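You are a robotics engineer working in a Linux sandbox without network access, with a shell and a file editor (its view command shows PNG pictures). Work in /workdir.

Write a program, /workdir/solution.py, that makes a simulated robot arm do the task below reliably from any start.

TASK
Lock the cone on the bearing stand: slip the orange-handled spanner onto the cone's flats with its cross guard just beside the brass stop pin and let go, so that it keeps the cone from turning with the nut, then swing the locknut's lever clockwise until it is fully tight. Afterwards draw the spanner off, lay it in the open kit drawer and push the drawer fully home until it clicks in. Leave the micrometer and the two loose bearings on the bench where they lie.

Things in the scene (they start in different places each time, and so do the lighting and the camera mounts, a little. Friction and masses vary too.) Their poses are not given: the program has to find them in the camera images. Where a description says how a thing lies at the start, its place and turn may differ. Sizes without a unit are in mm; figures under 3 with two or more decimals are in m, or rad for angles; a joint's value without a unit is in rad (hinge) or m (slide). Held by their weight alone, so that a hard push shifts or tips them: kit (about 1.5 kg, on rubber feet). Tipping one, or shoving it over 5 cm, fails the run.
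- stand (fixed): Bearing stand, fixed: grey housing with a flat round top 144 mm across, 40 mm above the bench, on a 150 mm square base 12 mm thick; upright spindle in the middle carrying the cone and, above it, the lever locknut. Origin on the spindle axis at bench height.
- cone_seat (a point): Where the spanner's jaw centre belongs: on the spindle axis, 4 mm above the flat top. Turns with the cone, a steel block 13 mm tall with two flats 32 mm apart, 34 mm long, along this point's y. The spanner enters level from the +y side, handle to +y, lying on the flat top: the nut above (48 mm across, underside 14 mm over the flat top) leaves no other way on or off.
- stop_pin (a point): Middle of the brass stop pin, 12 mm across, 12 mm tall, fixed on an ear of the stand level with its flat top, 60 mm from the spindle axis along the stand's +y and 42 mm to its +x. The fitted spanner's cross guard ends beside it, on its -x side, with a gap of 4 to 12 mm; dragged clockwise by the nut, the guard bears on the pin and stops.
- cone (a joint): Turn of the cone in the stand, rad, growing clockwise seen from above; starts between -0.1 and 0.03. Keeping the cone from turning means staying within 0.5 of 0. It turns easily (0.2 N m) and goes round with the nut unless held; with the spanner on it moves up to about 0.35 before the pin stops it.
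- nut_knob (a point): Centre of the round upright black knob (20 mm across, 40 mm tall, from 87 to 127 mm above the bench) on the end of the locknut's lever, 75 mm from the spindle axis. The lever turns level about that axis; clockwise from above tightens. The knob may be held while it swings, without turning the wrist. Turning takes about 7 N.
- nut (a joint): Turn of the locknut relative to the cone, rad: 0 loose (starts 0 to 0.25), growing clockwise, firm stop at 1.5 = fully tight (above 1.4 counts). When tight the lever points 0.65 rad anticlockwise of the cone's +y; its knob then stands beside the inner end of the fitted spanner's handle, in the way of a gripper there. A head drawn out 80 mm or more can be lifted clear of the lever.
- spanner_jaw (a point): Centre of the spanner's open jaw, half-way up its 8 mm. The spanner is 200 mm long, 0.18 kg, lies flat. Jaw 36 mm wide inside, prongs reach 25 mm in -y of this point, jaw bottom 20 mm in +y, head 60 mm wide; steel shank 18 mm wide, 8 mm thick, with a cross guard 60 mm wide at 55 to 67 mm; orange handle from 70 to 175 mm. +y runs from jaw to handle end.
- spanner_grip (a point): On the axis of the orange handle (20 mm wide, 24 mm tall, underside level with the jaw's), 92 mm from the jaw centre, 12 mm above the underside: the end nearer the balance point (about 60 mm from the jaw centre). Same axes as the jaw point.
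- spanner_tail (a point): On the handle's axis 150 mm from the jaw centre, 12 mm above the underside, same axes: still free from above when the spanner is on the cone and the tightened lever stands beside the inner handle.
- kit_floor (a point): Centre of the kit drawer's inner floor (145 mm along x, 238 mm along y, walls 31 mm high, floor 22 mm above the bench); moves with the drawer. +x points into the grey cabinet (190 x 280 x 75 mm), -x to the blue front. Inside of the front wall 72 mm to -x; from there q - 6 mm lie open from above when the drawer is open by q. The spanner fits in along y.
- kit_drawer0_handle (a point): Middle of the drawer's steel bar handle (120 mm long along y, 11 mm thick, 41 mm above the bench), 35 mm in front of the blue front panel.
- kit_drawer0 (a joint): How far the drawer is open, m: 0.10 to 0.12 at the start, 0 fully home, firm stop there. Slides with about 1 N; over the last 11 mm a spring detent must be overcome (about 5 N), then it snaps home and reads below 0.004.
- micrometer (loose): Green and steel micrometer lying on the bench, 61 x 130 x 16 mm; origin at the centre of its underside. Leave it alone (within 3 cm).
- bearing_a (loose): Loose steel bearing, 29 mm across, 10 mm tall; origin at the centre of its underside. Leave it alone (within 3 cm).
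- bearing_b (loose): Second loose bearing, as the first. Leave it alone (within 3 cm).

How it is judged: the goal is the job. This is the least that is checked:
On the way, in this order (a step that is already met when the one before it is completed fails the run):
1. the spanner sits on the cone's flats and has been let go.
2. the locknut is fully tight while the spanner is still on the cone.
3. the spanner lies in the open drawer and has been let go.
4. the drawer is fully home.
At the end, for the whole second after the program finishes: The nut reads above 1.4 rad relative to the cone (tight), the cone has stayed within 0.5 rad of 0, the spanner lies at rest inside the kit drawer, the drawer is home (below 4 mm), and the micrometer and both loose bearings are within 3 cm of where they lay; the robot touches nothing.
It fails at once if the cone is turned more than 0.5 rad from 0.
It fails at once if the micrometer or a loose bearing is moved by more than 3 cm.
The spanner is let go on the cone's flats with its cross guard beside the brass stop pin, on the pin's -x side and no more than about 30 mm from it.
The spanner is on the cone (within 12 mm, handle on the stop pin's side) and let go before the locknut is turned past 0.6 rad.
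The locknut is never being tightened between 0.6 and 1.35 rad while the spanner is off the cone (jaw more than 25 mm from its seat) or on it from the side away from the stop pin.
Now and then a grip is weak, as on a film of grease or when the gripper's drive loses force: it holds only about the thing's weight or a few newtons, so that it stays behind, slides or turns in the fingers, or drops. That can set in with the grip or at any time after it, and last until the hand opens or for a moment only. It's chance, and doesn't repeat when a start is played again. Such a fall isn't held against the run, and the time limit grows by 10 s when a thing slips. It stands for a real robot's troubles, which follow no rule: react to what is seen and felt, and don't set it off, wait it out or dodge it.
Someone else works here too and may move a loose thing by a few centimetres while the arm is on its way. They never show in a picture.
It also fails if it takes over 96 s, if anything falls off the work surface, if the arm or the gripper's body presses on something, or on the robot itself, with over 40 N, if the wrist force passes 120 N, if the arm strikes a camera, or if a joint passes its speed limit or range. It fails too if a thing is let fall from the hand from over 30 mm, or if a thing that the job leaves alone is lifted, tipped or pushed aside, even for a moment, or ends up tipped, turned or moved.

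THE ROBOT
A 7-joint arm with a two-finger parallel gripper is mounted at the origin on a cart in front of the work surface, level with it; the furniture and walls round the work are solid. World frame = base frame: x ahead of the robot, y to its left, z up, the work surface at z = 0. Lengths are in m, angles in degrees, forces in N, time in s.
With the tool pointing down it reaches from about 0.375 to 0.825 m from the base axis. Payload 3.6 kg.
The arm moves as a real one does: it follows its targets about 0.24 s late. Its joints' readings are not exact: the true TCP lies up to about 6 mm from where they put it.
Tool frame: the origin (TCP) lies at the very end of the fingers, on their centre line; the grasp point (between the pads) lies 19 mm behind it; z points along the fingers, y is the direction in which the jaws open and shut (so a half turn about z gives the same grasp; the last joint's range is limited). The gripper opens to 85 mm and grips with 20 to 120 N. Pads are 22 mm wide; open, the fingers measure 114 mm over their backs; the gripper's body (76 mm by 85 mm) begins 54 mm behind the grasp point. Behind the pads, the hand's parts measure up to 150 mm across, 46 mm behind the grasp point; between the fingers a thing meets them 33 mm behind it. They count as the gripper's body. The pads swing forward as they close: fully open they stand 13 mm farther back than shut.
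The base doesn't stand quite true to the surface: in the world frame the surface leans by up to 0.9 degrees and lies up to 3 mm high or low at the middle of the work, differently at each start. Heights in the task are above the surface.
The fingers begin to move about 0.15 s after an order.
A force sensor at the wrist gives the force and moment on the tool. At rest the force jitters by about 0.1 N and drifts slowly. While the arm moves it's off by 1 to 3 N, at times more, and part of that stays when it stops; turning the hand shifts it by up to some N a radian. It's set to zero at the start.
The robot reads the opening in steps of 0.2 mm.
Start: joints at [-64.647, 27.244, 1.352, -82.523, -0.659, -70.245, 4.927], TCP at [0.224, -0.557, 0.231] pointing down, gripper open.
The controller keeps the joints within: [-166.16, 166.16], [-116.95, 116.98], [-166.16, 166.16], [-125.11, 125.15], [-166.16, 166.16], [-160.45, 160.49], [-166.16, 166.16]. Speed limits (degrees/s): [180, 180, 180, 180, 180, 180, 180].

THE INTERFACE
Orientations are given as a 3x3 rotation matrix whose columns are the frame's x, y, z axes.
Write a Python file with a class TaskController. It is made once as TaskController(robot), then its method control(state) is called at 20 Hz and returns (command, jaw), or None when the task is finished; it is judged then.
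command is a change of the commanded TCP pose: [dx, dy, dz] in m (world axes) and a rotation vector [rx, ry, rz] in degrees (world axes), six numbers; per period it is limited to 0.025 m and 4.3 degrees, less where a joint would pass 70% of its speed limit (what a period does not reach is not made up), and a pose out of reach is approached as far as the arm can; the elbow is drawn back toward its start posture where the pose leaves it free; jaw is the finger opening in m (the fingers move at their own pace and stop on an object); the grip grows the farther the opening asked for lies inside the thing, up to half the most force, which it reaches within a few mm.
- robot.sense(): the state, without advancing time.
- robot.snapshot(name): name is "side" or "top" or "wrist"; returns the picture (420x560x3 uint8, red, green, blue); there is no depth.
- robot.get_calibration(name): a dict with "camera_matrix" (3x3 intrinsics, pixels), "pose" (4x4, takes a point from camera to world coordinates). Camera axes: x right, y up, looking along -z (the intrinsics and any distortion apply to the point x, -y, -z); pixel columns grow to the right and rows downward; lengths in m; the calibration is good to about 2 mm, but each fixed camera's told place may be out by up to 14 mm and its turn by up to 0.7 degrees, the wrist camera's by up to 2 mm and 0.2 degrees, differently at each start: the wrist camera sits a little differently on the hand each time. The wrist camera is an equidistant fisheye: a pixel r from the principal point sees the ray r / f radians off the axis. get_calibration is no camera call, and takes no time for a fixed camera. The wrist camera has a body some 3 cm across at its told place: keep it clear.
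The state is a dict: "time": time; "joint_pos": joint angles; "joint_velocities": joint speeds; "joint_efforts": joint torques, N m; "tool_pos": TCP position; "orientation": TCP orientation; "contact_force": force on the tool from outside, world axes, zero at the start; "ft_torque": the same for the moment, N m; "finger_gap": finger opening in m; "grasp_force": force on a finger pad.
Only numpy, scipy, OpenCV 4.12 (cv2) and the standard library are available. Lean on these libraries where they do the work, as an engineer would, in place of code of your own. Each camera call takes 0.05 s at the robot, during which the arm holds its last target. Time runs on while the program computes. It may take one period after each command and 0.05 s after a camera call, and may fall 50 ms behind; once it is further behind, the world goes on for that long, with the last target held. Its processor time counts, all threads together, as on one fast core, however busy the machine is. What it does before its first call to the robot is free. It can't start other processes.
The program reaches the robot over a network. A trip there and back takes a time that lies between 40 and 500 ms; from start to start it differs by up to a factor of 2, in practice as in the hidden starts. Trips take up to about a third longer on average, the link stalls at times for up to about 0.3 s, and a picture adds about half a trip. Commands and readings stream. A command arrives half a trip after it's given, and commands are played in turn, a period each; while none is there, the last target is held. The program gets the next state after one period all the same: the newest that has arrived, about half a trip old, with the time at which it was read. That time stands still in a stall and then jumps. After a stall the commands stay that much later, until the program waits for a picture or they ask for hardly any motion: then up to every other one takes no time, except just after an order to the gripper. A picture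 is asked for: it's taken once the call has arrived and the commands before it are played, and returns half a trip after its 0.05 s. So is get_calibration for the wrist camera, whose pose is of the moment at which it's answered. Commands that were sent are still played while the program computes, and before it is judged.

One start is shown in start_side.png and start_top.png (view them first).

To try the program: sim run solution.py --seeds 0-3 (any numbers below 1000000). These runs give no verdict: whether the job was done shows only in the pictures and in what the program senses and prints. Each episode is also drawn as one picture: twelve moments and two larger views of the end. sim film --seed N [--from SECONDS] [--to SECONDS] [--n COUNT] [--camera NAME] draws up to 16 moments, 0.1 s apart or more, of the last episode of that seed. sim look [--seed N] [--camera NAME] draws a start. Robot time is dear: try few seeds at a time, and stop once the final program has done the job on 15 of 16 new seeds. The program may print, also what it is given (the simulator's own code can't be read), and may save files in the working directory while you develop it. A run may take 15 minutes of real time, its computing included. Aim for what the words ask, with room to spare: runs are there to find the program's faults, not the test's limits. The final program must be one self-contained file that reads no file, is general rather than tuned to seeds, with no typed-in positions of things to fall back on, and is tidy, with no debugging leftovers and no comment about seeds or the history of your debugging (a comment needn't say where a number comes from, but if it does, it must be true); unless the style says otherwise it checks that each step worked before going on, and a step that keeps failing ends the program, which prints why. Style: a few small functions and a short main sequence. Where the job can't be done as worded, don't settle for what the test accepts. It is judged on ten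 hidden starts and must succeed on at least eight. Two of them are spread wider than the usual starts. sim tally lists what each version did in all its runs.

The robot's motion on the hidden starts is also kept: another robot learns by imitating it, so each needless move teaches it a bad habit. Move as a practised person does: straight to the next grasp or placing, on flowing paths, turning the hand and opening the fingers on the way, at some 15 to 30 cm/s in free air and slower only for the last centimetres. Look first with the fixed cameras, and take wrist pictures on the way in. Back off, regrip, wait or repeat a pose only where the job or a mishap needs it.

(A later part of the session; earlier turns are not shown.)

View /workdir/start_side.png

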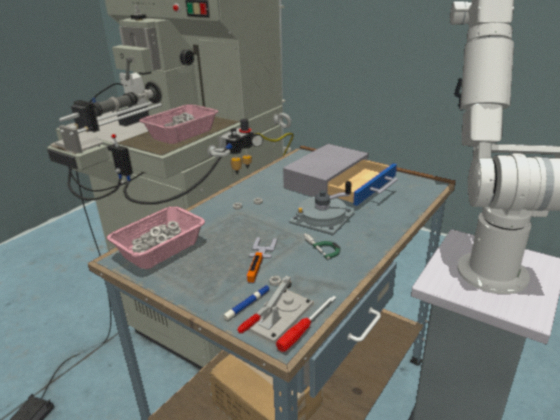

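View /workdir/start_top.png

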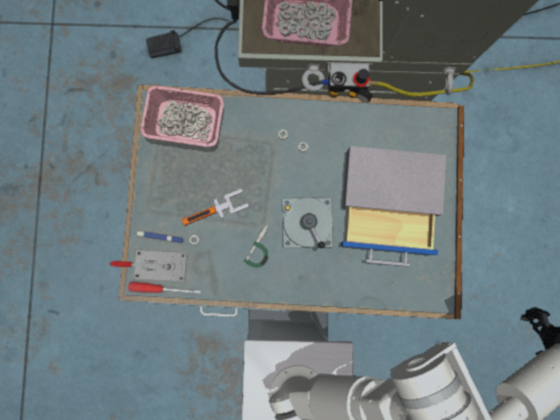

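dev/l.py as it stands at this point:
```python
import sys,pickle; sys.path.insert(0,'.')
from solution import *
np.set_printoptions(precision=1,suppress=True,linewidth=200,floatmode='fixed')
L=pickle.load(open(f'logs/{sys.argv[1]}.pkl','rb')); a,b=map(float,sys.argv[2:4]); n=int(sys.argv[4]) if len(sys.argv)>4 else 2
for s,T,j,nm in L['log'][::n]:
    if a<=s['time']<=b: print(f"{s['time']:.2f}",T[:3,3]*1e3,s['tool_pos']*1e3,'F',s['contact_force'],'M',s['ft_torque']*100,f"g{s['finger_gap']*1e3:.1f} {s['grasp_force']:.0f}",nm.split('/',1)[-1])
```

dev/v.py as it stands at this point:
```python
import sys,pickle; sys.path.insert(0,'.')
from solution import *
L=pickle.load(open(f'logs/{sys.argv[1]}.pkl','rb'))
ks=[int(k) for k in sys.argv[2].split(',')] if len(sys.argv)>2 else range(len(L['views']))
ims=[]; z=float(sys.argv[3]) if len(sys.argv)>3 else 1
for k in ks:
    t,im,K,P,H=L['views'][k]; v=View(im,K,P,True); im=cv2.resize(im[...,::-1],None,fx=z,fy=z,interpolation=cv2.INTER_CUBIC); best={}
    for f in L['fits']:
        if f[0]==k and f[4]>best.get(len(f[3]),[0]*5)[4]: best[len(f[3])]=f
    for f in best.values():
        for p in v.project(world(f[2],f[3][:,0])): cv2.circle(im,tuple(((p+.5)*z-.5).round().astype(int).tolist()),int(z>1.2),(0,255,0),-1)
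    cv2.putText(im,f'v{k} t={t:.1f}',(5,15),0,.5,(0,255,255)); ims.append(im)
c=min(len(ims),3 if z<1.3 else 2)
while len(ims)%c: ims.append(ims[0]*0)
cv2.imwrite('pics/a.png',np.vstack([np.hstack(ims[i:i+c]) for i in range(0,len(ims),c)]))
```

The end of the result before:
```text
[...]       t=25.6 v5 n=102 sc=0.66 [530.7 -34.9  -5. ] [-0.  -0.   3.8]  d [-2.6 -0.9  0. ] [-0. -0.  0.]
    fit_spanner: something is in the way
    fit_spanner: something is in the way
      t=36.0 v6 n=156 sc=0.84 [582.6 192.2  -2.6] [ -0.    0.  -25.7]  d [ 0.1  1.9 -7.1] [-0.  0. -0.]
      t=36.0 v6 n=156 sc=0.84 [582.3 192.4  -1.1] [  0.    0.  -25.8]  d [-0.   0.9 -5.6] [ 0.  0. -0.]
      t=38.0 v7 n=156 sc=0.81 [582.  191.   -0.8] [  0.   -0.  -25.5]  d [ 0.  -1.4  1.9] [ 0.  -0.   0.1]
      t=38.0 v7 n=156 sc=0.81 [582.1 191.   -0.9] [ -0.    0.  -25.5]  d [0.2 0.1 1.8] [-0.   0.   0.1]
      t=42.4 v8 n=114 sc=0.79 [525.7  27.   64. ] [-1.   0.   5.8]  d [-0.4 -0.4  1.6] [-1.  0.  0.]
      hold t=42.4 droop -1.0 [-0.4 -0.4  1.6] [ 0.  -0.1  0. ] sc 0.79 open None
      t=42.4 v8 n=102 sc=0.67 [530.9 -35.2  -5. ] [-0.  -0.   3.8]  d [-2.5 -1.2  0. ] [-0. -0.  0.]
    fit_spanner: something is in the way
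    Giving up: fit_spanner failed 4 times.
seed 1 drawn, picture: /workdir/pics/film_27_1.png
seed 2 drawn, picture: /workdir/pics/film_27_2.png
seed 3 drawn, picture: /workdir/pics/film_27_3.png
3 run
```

```bash
cd /workdir; python3 dev/l.py 564_11 9.8 12.6 2; echo; python3 dev/l.py 533_-34 10.2 13 2; echo; python3 dev/l.py 575_45 14.5 22 3; python3 dev/l.py 575_45 33 38.5 3;python3 dev/v.py 575_45 3,4,5,6 1.6
```

View /workdir/pics/a.png

```text
9.93 [588.0 159.9  68.6] [588.1 160.0  70.3] F [-0.8 -1.0 -1.6] M [ 6.8 -2.6  1.6] g18.6 62 move/feel
10.03 [587.5 159.2  63.7] [588.1 159.9  70.1] F [-0.7 -0.6 -1.4] M [ 7.0 -2.9  1.5] g18.6 62 move/feel
10.13 [586.7 157.8  56.2] [588.0 159.8  69.6] F [-0.5 -1.1 -1.5] M [ 7.5 -2.9  1.9] g18.6 62 move/feel
10.22 [585.8 155.5  49.4] [587.9 159.7  67.8] F [-0.5 -1.1 -1.2] M [ 7.8 -2.8  1.8] g18.6 62 move/feel
10.32 [585.0 152.1  45.8] [587.5 158.9  63.7] F [-0.1 -1.2 -1.7] M [ 7.6 -2.8  1.3] g18.6 62 move/feel
10.43 [584.2 147.9  44.8] [586.8 157.6  57.8] F [-0.7 -1.0 -1.6] M [ 8.5 -2.5  1.4] g18.6 62 move/feel
10.53 [583.5 143.5  44.6] [585.9 155.5  52.2] F [-0.6 -0.5 -1.8] M [ 9.2 -2.6  2.3] g18.6 62 move/feel
10.62 [582.8 139.1  44.5] [585.1 152.6  48.3] F [-0.3 -0.6 -2.0] M [ 8.2 -2.8  1.6] g18.6 62 move/feel
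10.72 [582.0 134.6  44.3] [584.4 148.9  46.1] F [-0.5 -0.3 -1.6] M [ 6.9 -2.9  1.3] g18.6 62 move/feel
10.82 [581.2 130.1  44.2] [584.1 144.8  44.9] F [-0.7 -0.0  6.4] M [-26.2  -1.0   2.5] g18.6 63 move/feel
10.93 [580.4 125.3  44.1] [583.7 140.7  43.9] F [-0.0  0.8 11.5] M [-37.7  -2.5   1.5] g18.6 64 move/feel
11.03 [579.6 120.1  43.9] [583.0 136.3  43.1] F [-0.6  1.5 14.4] M [-42.8   2.1   1.8] g18.6 64 move/feel
11.12 [578.6 114.5  43.8] [582.3 131.2  43.1] F [-0.6  2.0 15.0] M [-38.8   4.1   1.0] g18.6 64 move/feel
11.22 [578.9 115.0  43.7] [581.6 126.2  43.2] F [-0.1  1.7 16.6] M [-33.0   4.5   1.5] g18.6 64 move/feel/halt
11.32 [580.2 120.3  43.5] [581.0 121.3  43.4] F [-0.7  1.8 17.6] M [-26.9   4.9   0.8] g18.6 65 move/feel/halt
11.43 [581.2 124.6  43.3] [580.6 116.7  43.6] F [-0.3  2.8 19.5] M [-10.1   5.8  -0.7] g18.6 65 move/feel/halt
11.53 [581.6 126.2  43.2] [580.6 116.6  43.6] F [-0.6  2.6 19.6] M [-15.7   8.8  -0.0] g18.6 65 move/feel/halt
11.62 [581.6 126.3  43.3] [580.4 116.7  43.7] F [ 0.7 -1.7 14.3] M [-82.0 -13.6   6.0] g18.6 64 find_spanner/move/feel
11.72 [581.8 127.7  43.5] [580.5 116.7  43.8] F [ 0.2 -1.6 10.8] M [-59.4  -8.4   5.5] g18.6 64 find_spanner/move/feel
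11.82 [582.2 131.7  44.1] [580.7 116.7  43.7] F [-0.6 -2.1 10.9] M [-65.3   9.7   1.6] g18.6 64 find_spanner/move/feel
11.93 [583.1 139.2  45.0] [580.9 116.8  43.7] F [-1.2 -1.9 10.9] M [-63.3  20.3   0.1] g18.6 64 find_spanner/move/feel
12.03 [584.4 150.2  45.9] [581.2 118.1  43.8] F [-0.4 -2.5  8.0] M [-62.9   5.3   2.4] g18.6 63 find_spanner/move/feel
12.12 [586.2 164.1  46.3] [581.4 121.6  43.9] F [-0.5 -2.3  4.1] M [-46.9   1.8   1.7] g18.6 63 find_spanner/move/feel
12.22 [588.1 178.9  47.7] [582.2 128.9  44.1] F [ 0.9 -3.5  1.9] M [-36.1 -14.1  11.2] g18.6 63 find_spanner/move/feel
12.32 [589.9 191.1  53.7] [583.7 141.4  44.3] F [-0.5 -1.3 -0.9] M [ 1.1 -2.9  2.2] g18.6 62 find_spanner/move/feel
12.43 [591.3 198.7  67.2] [585.6 156.4  44.9] F [-0.9 -0.4 -1.4] M [ 5.9 -1.2  1.8] g18.6 62 find_spanner/move/feel
12.53 [592.4 202.5  86.7] [587.0 172.0  47.2] F [-0.3 -1.9 -2.3] M [ 7.3 -4.3  2.0] g18.6 62 find_spanner/move/feel

10.30 [516.0 117.1  67.3] [515.8 117.5  69.1] F [-0.3 -1.0 -1.8] M [3.7 2.5 0.7] g18.6 62 move/feel
10.40 [516.1 116.3  62.4] [516.4 117.7  69.3] F [-0.2 -0.6 -2.1] M [5.1 1.7 0.0] g18.6 62 move/feel
10.50 [516.2 114.7  55.1] [516.6 117.7  69.2] F [-0.8 -0.6 -1.4] M [ 2.9  4.2 -0.2] g18.6 62 move/feel
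10.60 [516.5 112.2  48.8] [517.1 117.6  67.8] F [-0.3 -0.6 -1.7] M [4.6 2.6 0.2] g18.6 62 move/feel
10.70 [516.8 108.6  45.7] [518.4 117.4  64.7] F [ 0.0 -0.8 -1.8] M [4.2 3.1 0.1] g18.6 62 move/feel
10.80 [517.3 104.3  45.0] [519.7 116.6  59.9] F [-0.2 -0.3 -1.5] M [ 4.7 -0.2  0.1] g18.6 62 move/feel
10.90 [517.7  99.8  44.8] [518.9 114.8  54.3] F [-0.4 -0.9 -2.1] M [ 3.3  2.1 -0.0] g18.6 62 move/feel
11.00 [518.2  95.3  44.7] [518.4 112.8  50.1] F [ 0.4 -0.7 -2.1] M [ 4.9  2.1 -0.1] g18.6 62 move/feel
11.10 [518.6  90.9  44.5] [518.2 110.0  47.7] F [ 0.1 -0.5 -2.0] M [ 4.7  1.3 -0.1] g18.6 62 move/feel
11.20 [519.1  86.3  44.4] [518.6 106.7  46.7] F [-0.0  0.3  0.1] M [-7.9 -3.2  0.6] g18.6 62 move/feel
11.30 [519.6  81.4  44.3] [519.2 102.1  46.2] F [-0.4 -0.2  0.6] M [-15.5  -8.0   2.0] g18.6 62 move/feel
11.40 [520.1  76.0  44.2] [519.9  96.3  45.9] F [-0.4  0.4  1.7] M [-18.8 -10.5   1.5] g18.6 62 move/feel
11.50 [520.7  70.3  44.1] [520.5  91.0  45.7] F [-0.6  0.8  3.8] M [-17.5 -13.7   2.1] g18.6 62 move/feel
11.60 [521.0  72.5  44.4] [521.2  89.5  45.6] F [-1.5 14.8  8.4] M [226.1  -0.7 -21.4] g18.6 63 move/feel/halt
11.70 [521.1  80.3  44.9] [521.2  87.3  45.4] F [-5.8 18.2 12.2] M [279.0  72.3 -73.8] g18.6 64 move/feel/halt
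11.80 [521.2  86.9  45.4] [520.0  83.4  45.2] F [-8.5 17.5 12.9] M [ 271.1  112.8 -100.8] g18.6 65 move/feel/halt
11.90 [521.2  89.5  45.6] [519.7  81.2  45.2] F [-8.8 14.3 11.8] M [ 216.0  129.5 -103.7] g18.6 65 move/feel/halt
12.00 [521.2  89.5  45.6] [519.5  81.2  45.3] F [-5.8  7.3 10.0] M [ 86.1  72.0 -92.0] g18.6 64 move/feel/halt
12.10 [521.1  90.0  45.7] [519.1  81.9  45.3] F [-4.3  0.2  9.2] M [-44.4  47.7 -53.2] g18.6 63 find_spanner/move/feel
12.20 [520.6  92.8  46.4] [519.2  83.0  45.4] F [-1.8 -1.7  7.1] M [-76.5   4.8 -17.0] g18.6 63 find_spanner/move/feel
12.30 [519.4  99.8  47.5] [519.6  83.2  45.5] F [-2.3 -0.3  7.4] M [-48.1  12.4 -10.6] g18.6 63 find_spanner/move/feel
12.40 [517.6 111.5  48.6] [519.8  83.3  45.6] F [-1.5 -1.0  6.1] M [-54.6   4.8  -9.2] g18.6 63 find_spanner/move/feel
12.50 [515.5 126.1  49.4] [519.9  84.3  45.9] F [ 0.1 -2.5  2.0] M [-59.7 -12.3  -2.3] g18.6 62 find_spanner/move/feel
12.60 [513.7 140.2  52.4] [519.7  92.2  46.5] F [-0.1 -2.1  1.4] M [-46.2 -10.1  -1.9] g18.6 62 find_spanner/move/feel
12.70 [512.6 150.6  61.6] [519.1 103.6  47.3] F [-0.0 -0.6 -0.9] M [-17.6  -2.7  -0.5] g18.6 62 find_spanner/move/feel
12.80 [512.3 156.5  78.2] [518.0 117.6  48.5] F [-0.1 -1.0 -1.7] M [3.3 1.7 0.5] g18.6 62 find_spanner/move/feel
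12.90 [512.6 159.7  99.0] [515.7 131.2  50.3] F [ 0.9 -0.2 -2.6] M [3.9 0.6 0.8] g18.6 62 find_spanner/move/feel
13.00 [513.5 162.8 120.3] [513.5 143.7  56.6] F [-0.3 -0.4 -2.7] M [ 4.9  3.1 -0.1] g18.6 62 find_spanner/move/feel

14.82 [529.4  50.1 165.0] [529.6  53.5 166.6] F [2.2 4.3 0.0] M [ 3.0 -1.0  8.4] g46.0 0 move/feel
14.97 [528.1  37.4 161.5] [529.7  52.9 166.1] F [2.1 4.3 0.2] M [ 2.4 -1.6  7.7] g46.0 0 move/feel
15.12 [526.3  20.7 157.0] [530.6  49.7 165.7] F [1.7 4.8 0.0] M [ 4.0 -0.1  8.0] g46.0 0 move/feel
15.27 [524.7   4.4 152.1] [531.3  40.0 162.9] F [1.8 6.5 0.2] M [ 4.7 -1.1  9.6] g46.0 0 move/feel
15.42 [523.5  -6.6 143.9] [529.7  25.2 158.1] F [2.7 5.5 1.1] M [ 3.3 -1.0 10.4] g46.0 0 move/feel
15.57 [523.2  -9.6 130.7] [528.2   9.6 153.2] F [ 1.3  7.1 -0.3] M [ 4.4  0.2 12.4] g46.0 0 move/feel
15.72 [523.2  -9.7 116.0] [527.2  -4.8 146.7] F [ 1.2  7.8 -0.3] M [ 3.1 -0.6 12.8] g46.0 0 move/feel
15.87 [523.2  -9.7 104.8] [525.7 -12.0 135.2] F [0.9 6.9 0.4] M [ 3.0 -0.4 13.0] g46.0 0 move/feel
16.02 [523.2  -9.7 101.0] [525.3 -10.6 120.9] F [1.0 7.7 0.2] M [ 4.8 -0.8 13.3] g46.0 0 move/feel
16.17 [523.2  -9.7 100.9] [524.4 -11.0 109.4] F [0.9 8.6 0.1] M [ 4.2 -0.9 13.5] g46.0 0 move/feel
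16.32 [523.2  -9.7 100.9] [524.1 -10.9 103.5] F [ 1.5  8.3 -0.0] M [ 5.3 -0.9 13.5] g46.0 0 move/feel
16.47 [523.2  -9.7 100.9] [523.8 -10.7 101.4] F [ 1.2  7.8 -0.2] M [ 4.4 -1.1 12.1] g46.0 0 grip
16.62 [523.2  -9.7 100.9] [523.0 -10.7 100.3] F [1.3 8.1 0.2] M [ 5.7 -0.8 12.6] g46.0 0 grip
16.77 [523.2  -9.7 100.9] [521.9 -10.7  99.6] F [ 1.0  7.7 -0.0] M [ 4.3 -1.1 12.8] g35.2 0 grip
16.92 [523.2  -9.7 100.9] [522.5 -13.2 100.1] F [ 1.8  8.7 -0.0] M [49.7  6.8 16.2] g18.1 61 grip
17.07 [522.2  -8.5 100.9] [522.6 -13.0 100.2] F [-1.2  5.8  2.1] M [-24.0  43.0  15.0] g18.1 62 feel
17.22 [517.6  -3.2 100.9] [522.7 -12.9 100.3] F [-1.6  5.1  1.9] M [-44.6  51.2  18.5] g18.1 62 feel
17.37 [511.1   6.1 100.9] [521.9 -11.8 100.5] F [-2.2  2.8  1.4] M [-74.3  77.5  29.7] g18.1 62 feel
17.52 [505.8  16.8 100.9] [518.5  -7.7 100.6] F [-7.6  1.7  6.0] M [-90.5 188.7  47.6] g18.1 62 feel
17.67 [502.3  28.2 100.9] [512.4  -0.3  99.9] F [-12.3   0.4  15.6] M [-76.3 250.6  55.6] g18.1 63 feel
17.82 [500.6  40.0 100.9] [507.0   9.4  99.8] F [-13.2  -0.1  16.4] M [-82.6 271.9  71.6] g18.3 63 feel
17.97 [500.8  51.9 100.9] [503.1  21.5 100.6] F [-10.9   1.0   9.0] M [-70.3 253.9  58.0] g18.1 62 feel
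18.12 [502.9  63.6 100.9] [500.1  34.4 100.2] F [-5.4  0.3  7.1] M [-68.4 146.6  38.0] g18.1 62 feel
18.27 [506.9  74.9 100.9] [499.7  47.2 100.0] F [-8.6  0.1  9.9] M [-70.5 200.8  27.1] g18.1 63 feel
18.42 [512.6  85.4 100.9] [501.3  60.1  99.8] F [-7.7 -1.0  8.4] M [-71.3 178.2  17.2] g18.1 62 feel
18.57 [519.1  94.1 100.9] [505.0  72.2  99.7] F [-7.6 -1.2  7.3] M [-58.5 155.9  16.3] g18.1 62 feel
18.72 [523.7  99.1 100.9] [510.3  83.2  99.6] F [-5.6 -2.0  5.1] M [-49.9 131.3  16.4] g18.1 62 feel
18.87 [526.5 101.6 100.9] [516.5  92.3  99.5] F [-4.0 -1.8  3.8] M [-56.5  95.5  17.0] g18.1 62 feel
19.02 [529.0 103.7 100.9] [521.7  98.2  99.5] F [-3.1 -2.4  1.4] M [-54.8  69.0  22.7] g18.1 62 feel
19.17 [531.7 105.7 100.9] [525.4 101.8  99.5] F [-2.5 -3.5  0.4] M [-56.4  50.4  26.0] g18.1 61 feel
19.32 [534.4 107.5 100.9] [528.4 104.2  99.5] F [-1.7 -2.3 -0.2] M [-37.6  46.0  31.3] g18.1 61 feel
19.47 [537.2 109.2 100.9] [530.7 105.9  99.6] F [-3.9 -2.8 -0.2] M [-39.6  73.7  54.9] g18.1 61 feel
19.62 [540.1 110.9 100.9] [532.5 107.2  99.5] F [-7.3 -2.7  1.3] M [-43.3 130.5  83.8] g18.1 61 feel
19.77 [542.8 112.2 100.9] [534.3 108.6  99.3] F [-9.1 -5.2  2.0] M [-83.1 173.1 116.5] g18.1 61 feel
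19.92 [544.3 112.9 100.9] [535.9 109.5  99.1] F [-13.8  -6.0   5.7] M [-110.3  252.0  118.8] g18.1 61 feel
20.07 [539.9 111.2  99.9] [537.2 110.3  98.9] F [-17.6  -8.4   5.7] M [-168.9  297.9  119.1] g18.1 60 feel/halt
20.22 [536.7 109.9  99.1] [537.8 110.8  98.5] F [-19.3  -7.3  10.7] M [-153.2  337.3  115.3] g18.1 61 feel/halt
20.37 [536.3 109.8  99.0] [537.7 111.4  97.8] F [-19.3  -6.8  15.9] M [-148.0  329.6   82.2] g18.3 62 feel/halt
20.52 [536.3 109.8  99.0] [537.0 111.0  97.8] F [-14.9  -4.8  16.2] M [-110.1  237.1   52.6] g18.1 62 release
20.67 [536.3 109.8  99.0] [536.5 110.4  97.7] F [-11.0  -9.3   7.1] M [-169.2  183.2    7.6] g20.6 5 release
20.82 [536.3 109.8 100.2] [539.0 114.5  96.4] F [-1.3 -0.9 -0.2] M [ 0.8 -0.6 -2.4] g42.6 0 move/feel
20.97 [536.3 109.8 110.1] [537.8 115.3  97.3] F [-1.3 -0.9 -0.1] M [-0.5  0.2 -1.7] g46.0 0 move/feel
21.12 [536.6 110.6 130.1] [537.4 111.3  99.7] F [-1.3 -0.5 -0.3] M [-0.3 -0.3 -2.2] g46.0 0 move/feel
21.27 [539.5 118.4 144.2] [534.6 108.9 107.1] F [-1.5 -0.1 -1.2] M [-0.0  1.4 -1.4] g46.0 0 move/feel
21.42 [546.2 136.7 144.9] [535.7 109.3 123.2] F [-1.3 -0.5  0.5] M [-0.5 -0.3 -2.4] g46.0 0 move/feel
21.57 [552.2 156.4 138.2] [539.9 114.1 137.0] F [-1.7 -1.5  0.5] M [-1.6  0.9 -1.3] g46.0 0 move/feel
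21.72 [553.8 167.9 129.5] [546.2 127.2 143.5] F [-1.1 -1.0  2.1] M [-0.0  0.3 -1.4] g46.0 0 move/feel
21.87 [553.6 170.6 126.0] [550.5 148.0 140.3] F [-1.2 -1.4  0.8] M [ 0.8 -0.9 -1.2] g46.0 0 move/feel
33.12 [ 405.5 -244.1  119.6] [ 416.5 -240.9  121.4] F [-1.8 -0.7  0.1] M [-0.3  0.4 -1.9] g46.0 0 move/feel
33.27 [ 375.5 -252.2  115.1] [ 416.4 -241.6  122.0] F [-0.8 -0.7  0.4] M [ 1.0 -0.9 -1.9] g35.2 0 move/feel
33.42 [ 337.2 -262.4  108.5] [ 408.9 -242.1  120.4] F [-1.3 -0.3 -0.4] M [-0.0 -2.3 -1.8] g12.7 0 move/feel
33.57 [ 311.2 -269.4   96.1] [ 383.3 -249.6  116.5] F [-2.0  0.6 -0.3] M [ 0.4 -1.1 -2.5] g0.0 0 move/feel
33.72 [ 303.8 -271.2   75.2] [ 350.8 -259.5  110.3] F [-1.7 -0.1  1.1] M [-0.6  2.0 -1.9] g0.0 0 move/feel
33.87 [ 304.2 -271.2   53.0] [ 321.9 -268.6   99.5] F [-2.8 -1.5  0.5] M [-7.2 11.7 -1.9] g0.0 0 move/feel
34.02 [ 308.8 -271.0   38.1] [ 310.8 -271.0   82.9] F [-1.6 -1.2  0.0] M [ 0.5  1.9 -2.0] g0.0 0 move/feel
34.17 [ 315.8 -270.6   33.1] [ 306.3 -272.8   63.3] F [-1.9 -1.2 -0.6] M [-1.3  3.5 -1.7] g0.0 0 move/feel
34.32 [ 325.4 -270.0   32.6] [ 308.7 -272.5   47.4] F [-1.9 -1.2 -0.1] M [ 0.6  1.2 -2.7] g0.0 0 move/feel
34.47 [ 340.4 -269.2   32.6] [ 311.9 -270.6   37.5] F [-3.6 -2.8  4.2] M [-40.8  33.8  -2.1] g-0.0 2 move/feel
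34.62 [ 358.2 -268.2   32.6] [ 321.6 -270.2   34.3] F [-3.7  0.2  4.4] M [18.0 32.1 -1.0] g-0.0 2 move/feel
34.77 [ 376.2 -267.2   32.6] [ 336.1 -269.1   33.3] F [-4.0 -0.6  5.0] M [19.4 31.6 -0.5] g-0.0 2 move/feel
34.92 [ 393.6 -266.2   32.6] [ 353.1 -268.2   32.9] F [-1.9 -1.4 -0.1] M [-2.1 17.2 -1.8] g-0.0 1 move/feel
35.07 [ 406.3 -265.5   32.6] [ 370.3 -267.0   32.6] F [-2.7 -0.2  1.1] M [12.3 26.7 -1.4] g-0.0 1 move/feel
35.22 [ 412.0 -265.2   32.6] [ 387.3 -265.8   32.5] F [-3.2  0.1  0.3] M [25.7 25.9 -0.1] g-0.0 1 move/feel
35.37 [ 415.3 -265.0   32.6] [ 401.2 -264.8   32.6] F [-2.6  0.1 -1.4] M [ 4.5 19.9 -1.7] g-0.0 1 move/feel
35.52 [ 418.6 -264.8   32.6] [ 407.1 -264.5   32.5] F [-8.1  2.3  3.9] M [ 56.9 120.5   2.7] g-0.0 3 move/feel
35.67 [ 421.7 -264.6   32.6] [ 411.0 -264.2   32.4] F [-7.2  4.1  4.3] M [ 82.0 104.4   4.7] g-0.0 3 move/feel
35.82 [ 423.6 -264.5   32.6] [ 417.2 -264.4   32.8] F [-6.5 -0.9  0.5] M [-8.8 82.5 -2.3] g-0.0 2 move/feel
35.97 [ 423.9 -264.5   32.6] [ 417.4 -264.5   32.6] F [-12.2   2.6   7.5] M [ 60.2 182.0   3.0] g-0.0 5 move/feel
36.12 [ 423.5 -264.5   33.1] [ 417.5 -264.5   32.5] F [-15.6   4.5  10.1] M [ 94.9 238.5   6.3] g-0.0 7 move/feel
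36.27 [ 419.9 -264.7   38.4] [ 417.5 -264.6   32.5] F [-16.5   5.3  10.4] M [108.0 256.0   6.8] g-0.0 7 move/feel
36.42 [ 415.3 -265.0   53.4] [ 417.5 -264.5   32.5] F [-15.1   4.1   9.5] M [ 90.6 235.9   4.4] g-0.0 7 move/feel
36.57 [ 415.7 -264.8   50.4] [ 419.2 -263.8   35.1] F [-3.5 -0.3 -2.9] M [-0.5 38.8 -1.9] g-0.0 1 move/feel/halt
36.72 [ 417.3 -264.5   37.1] [ 419.1 -263.4   46.9] F [-1.4 -0.6  0.8] M [-1.0  0.7 -2.8] g0.0 0 move/feel/halt
36.87 [ 417.8 -264.4   33.3] [ 417.7 -263.8   49.5] F [-1.5 -0.8  0.6] M [ 1.5  1.6 -2.3] g0.0 0 move/feel/halt
37.02 [ 417.8 -264.4   33.3] [ 418.5 -265.4   43.5] F [-1.3 -1.0  0.4] M [ 0.4  0.1 -1.2] g0.0 0 move/feel/halt
37.17 [ 417.8 -264.4   33.3] [ 419.2 -265.3   37.7] F [-1.3 -0.4  0.1] M [-0.7 -0.4 -2.5] g0.0 0 move/feel/halt
37.32 [ 417.8 -264.4   33.3] [ 418.9 -264.8   35.1] F [-1.4 -0.4  0.1] M [-0.5 -0.6 -1.4] g0.0 0 move/feel/halt
37.47 [ 413.3 -264.7   36.2] [ 418.5 -264.4   34.2] F [-1.3 -0.7  0.2] M [ 0.1  0.3 -1.5] g0.0 0 move/feel
37.62 [ 392.4 -266.0   49.3] [ 418.0 -264.3   33.7] F [-1.0 -0.4  0.2] M [ 0.3 -1.4 -1.9] g0.0 0 move/feel
37.77 [ 358.6 -268.0   70.6] [ 413.4 -264.1   34.4] F [-0.6 -1.0 -0.9] M [-1.5 -5.4 -0.7] g0.0 0 move/feel
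37.92 [ 326.0 -269.9   89.1] [ 397.8 -263.6   45.9] F [-1.1 -0.7 -0.2] M [ 0.1 -3.2 -2.0] g0.0 0 move/feel
38.07 [ 307.5 -271.0   88.8] [ 371.4 -264.8   64.3] F [-2.5  0.1 -0.7] M [-0.8 -0.5 -1.5] g0.0 0 move/feel
38.22 [ 303.5 -271.3   69.2] [ 340.7 -268.6   81.1] F [-0.8 -0.8 -0.1] M [-0.3  1.6 -1.4] g0.0 0 move/feel
38.37 [ 304.9 -271.2   48.2] [ 317.1 -270.5   84.5] F [-1.4 -1.0  1.7] M [-0.7  2.4 -1.8] g0.0 0 move/feel
```

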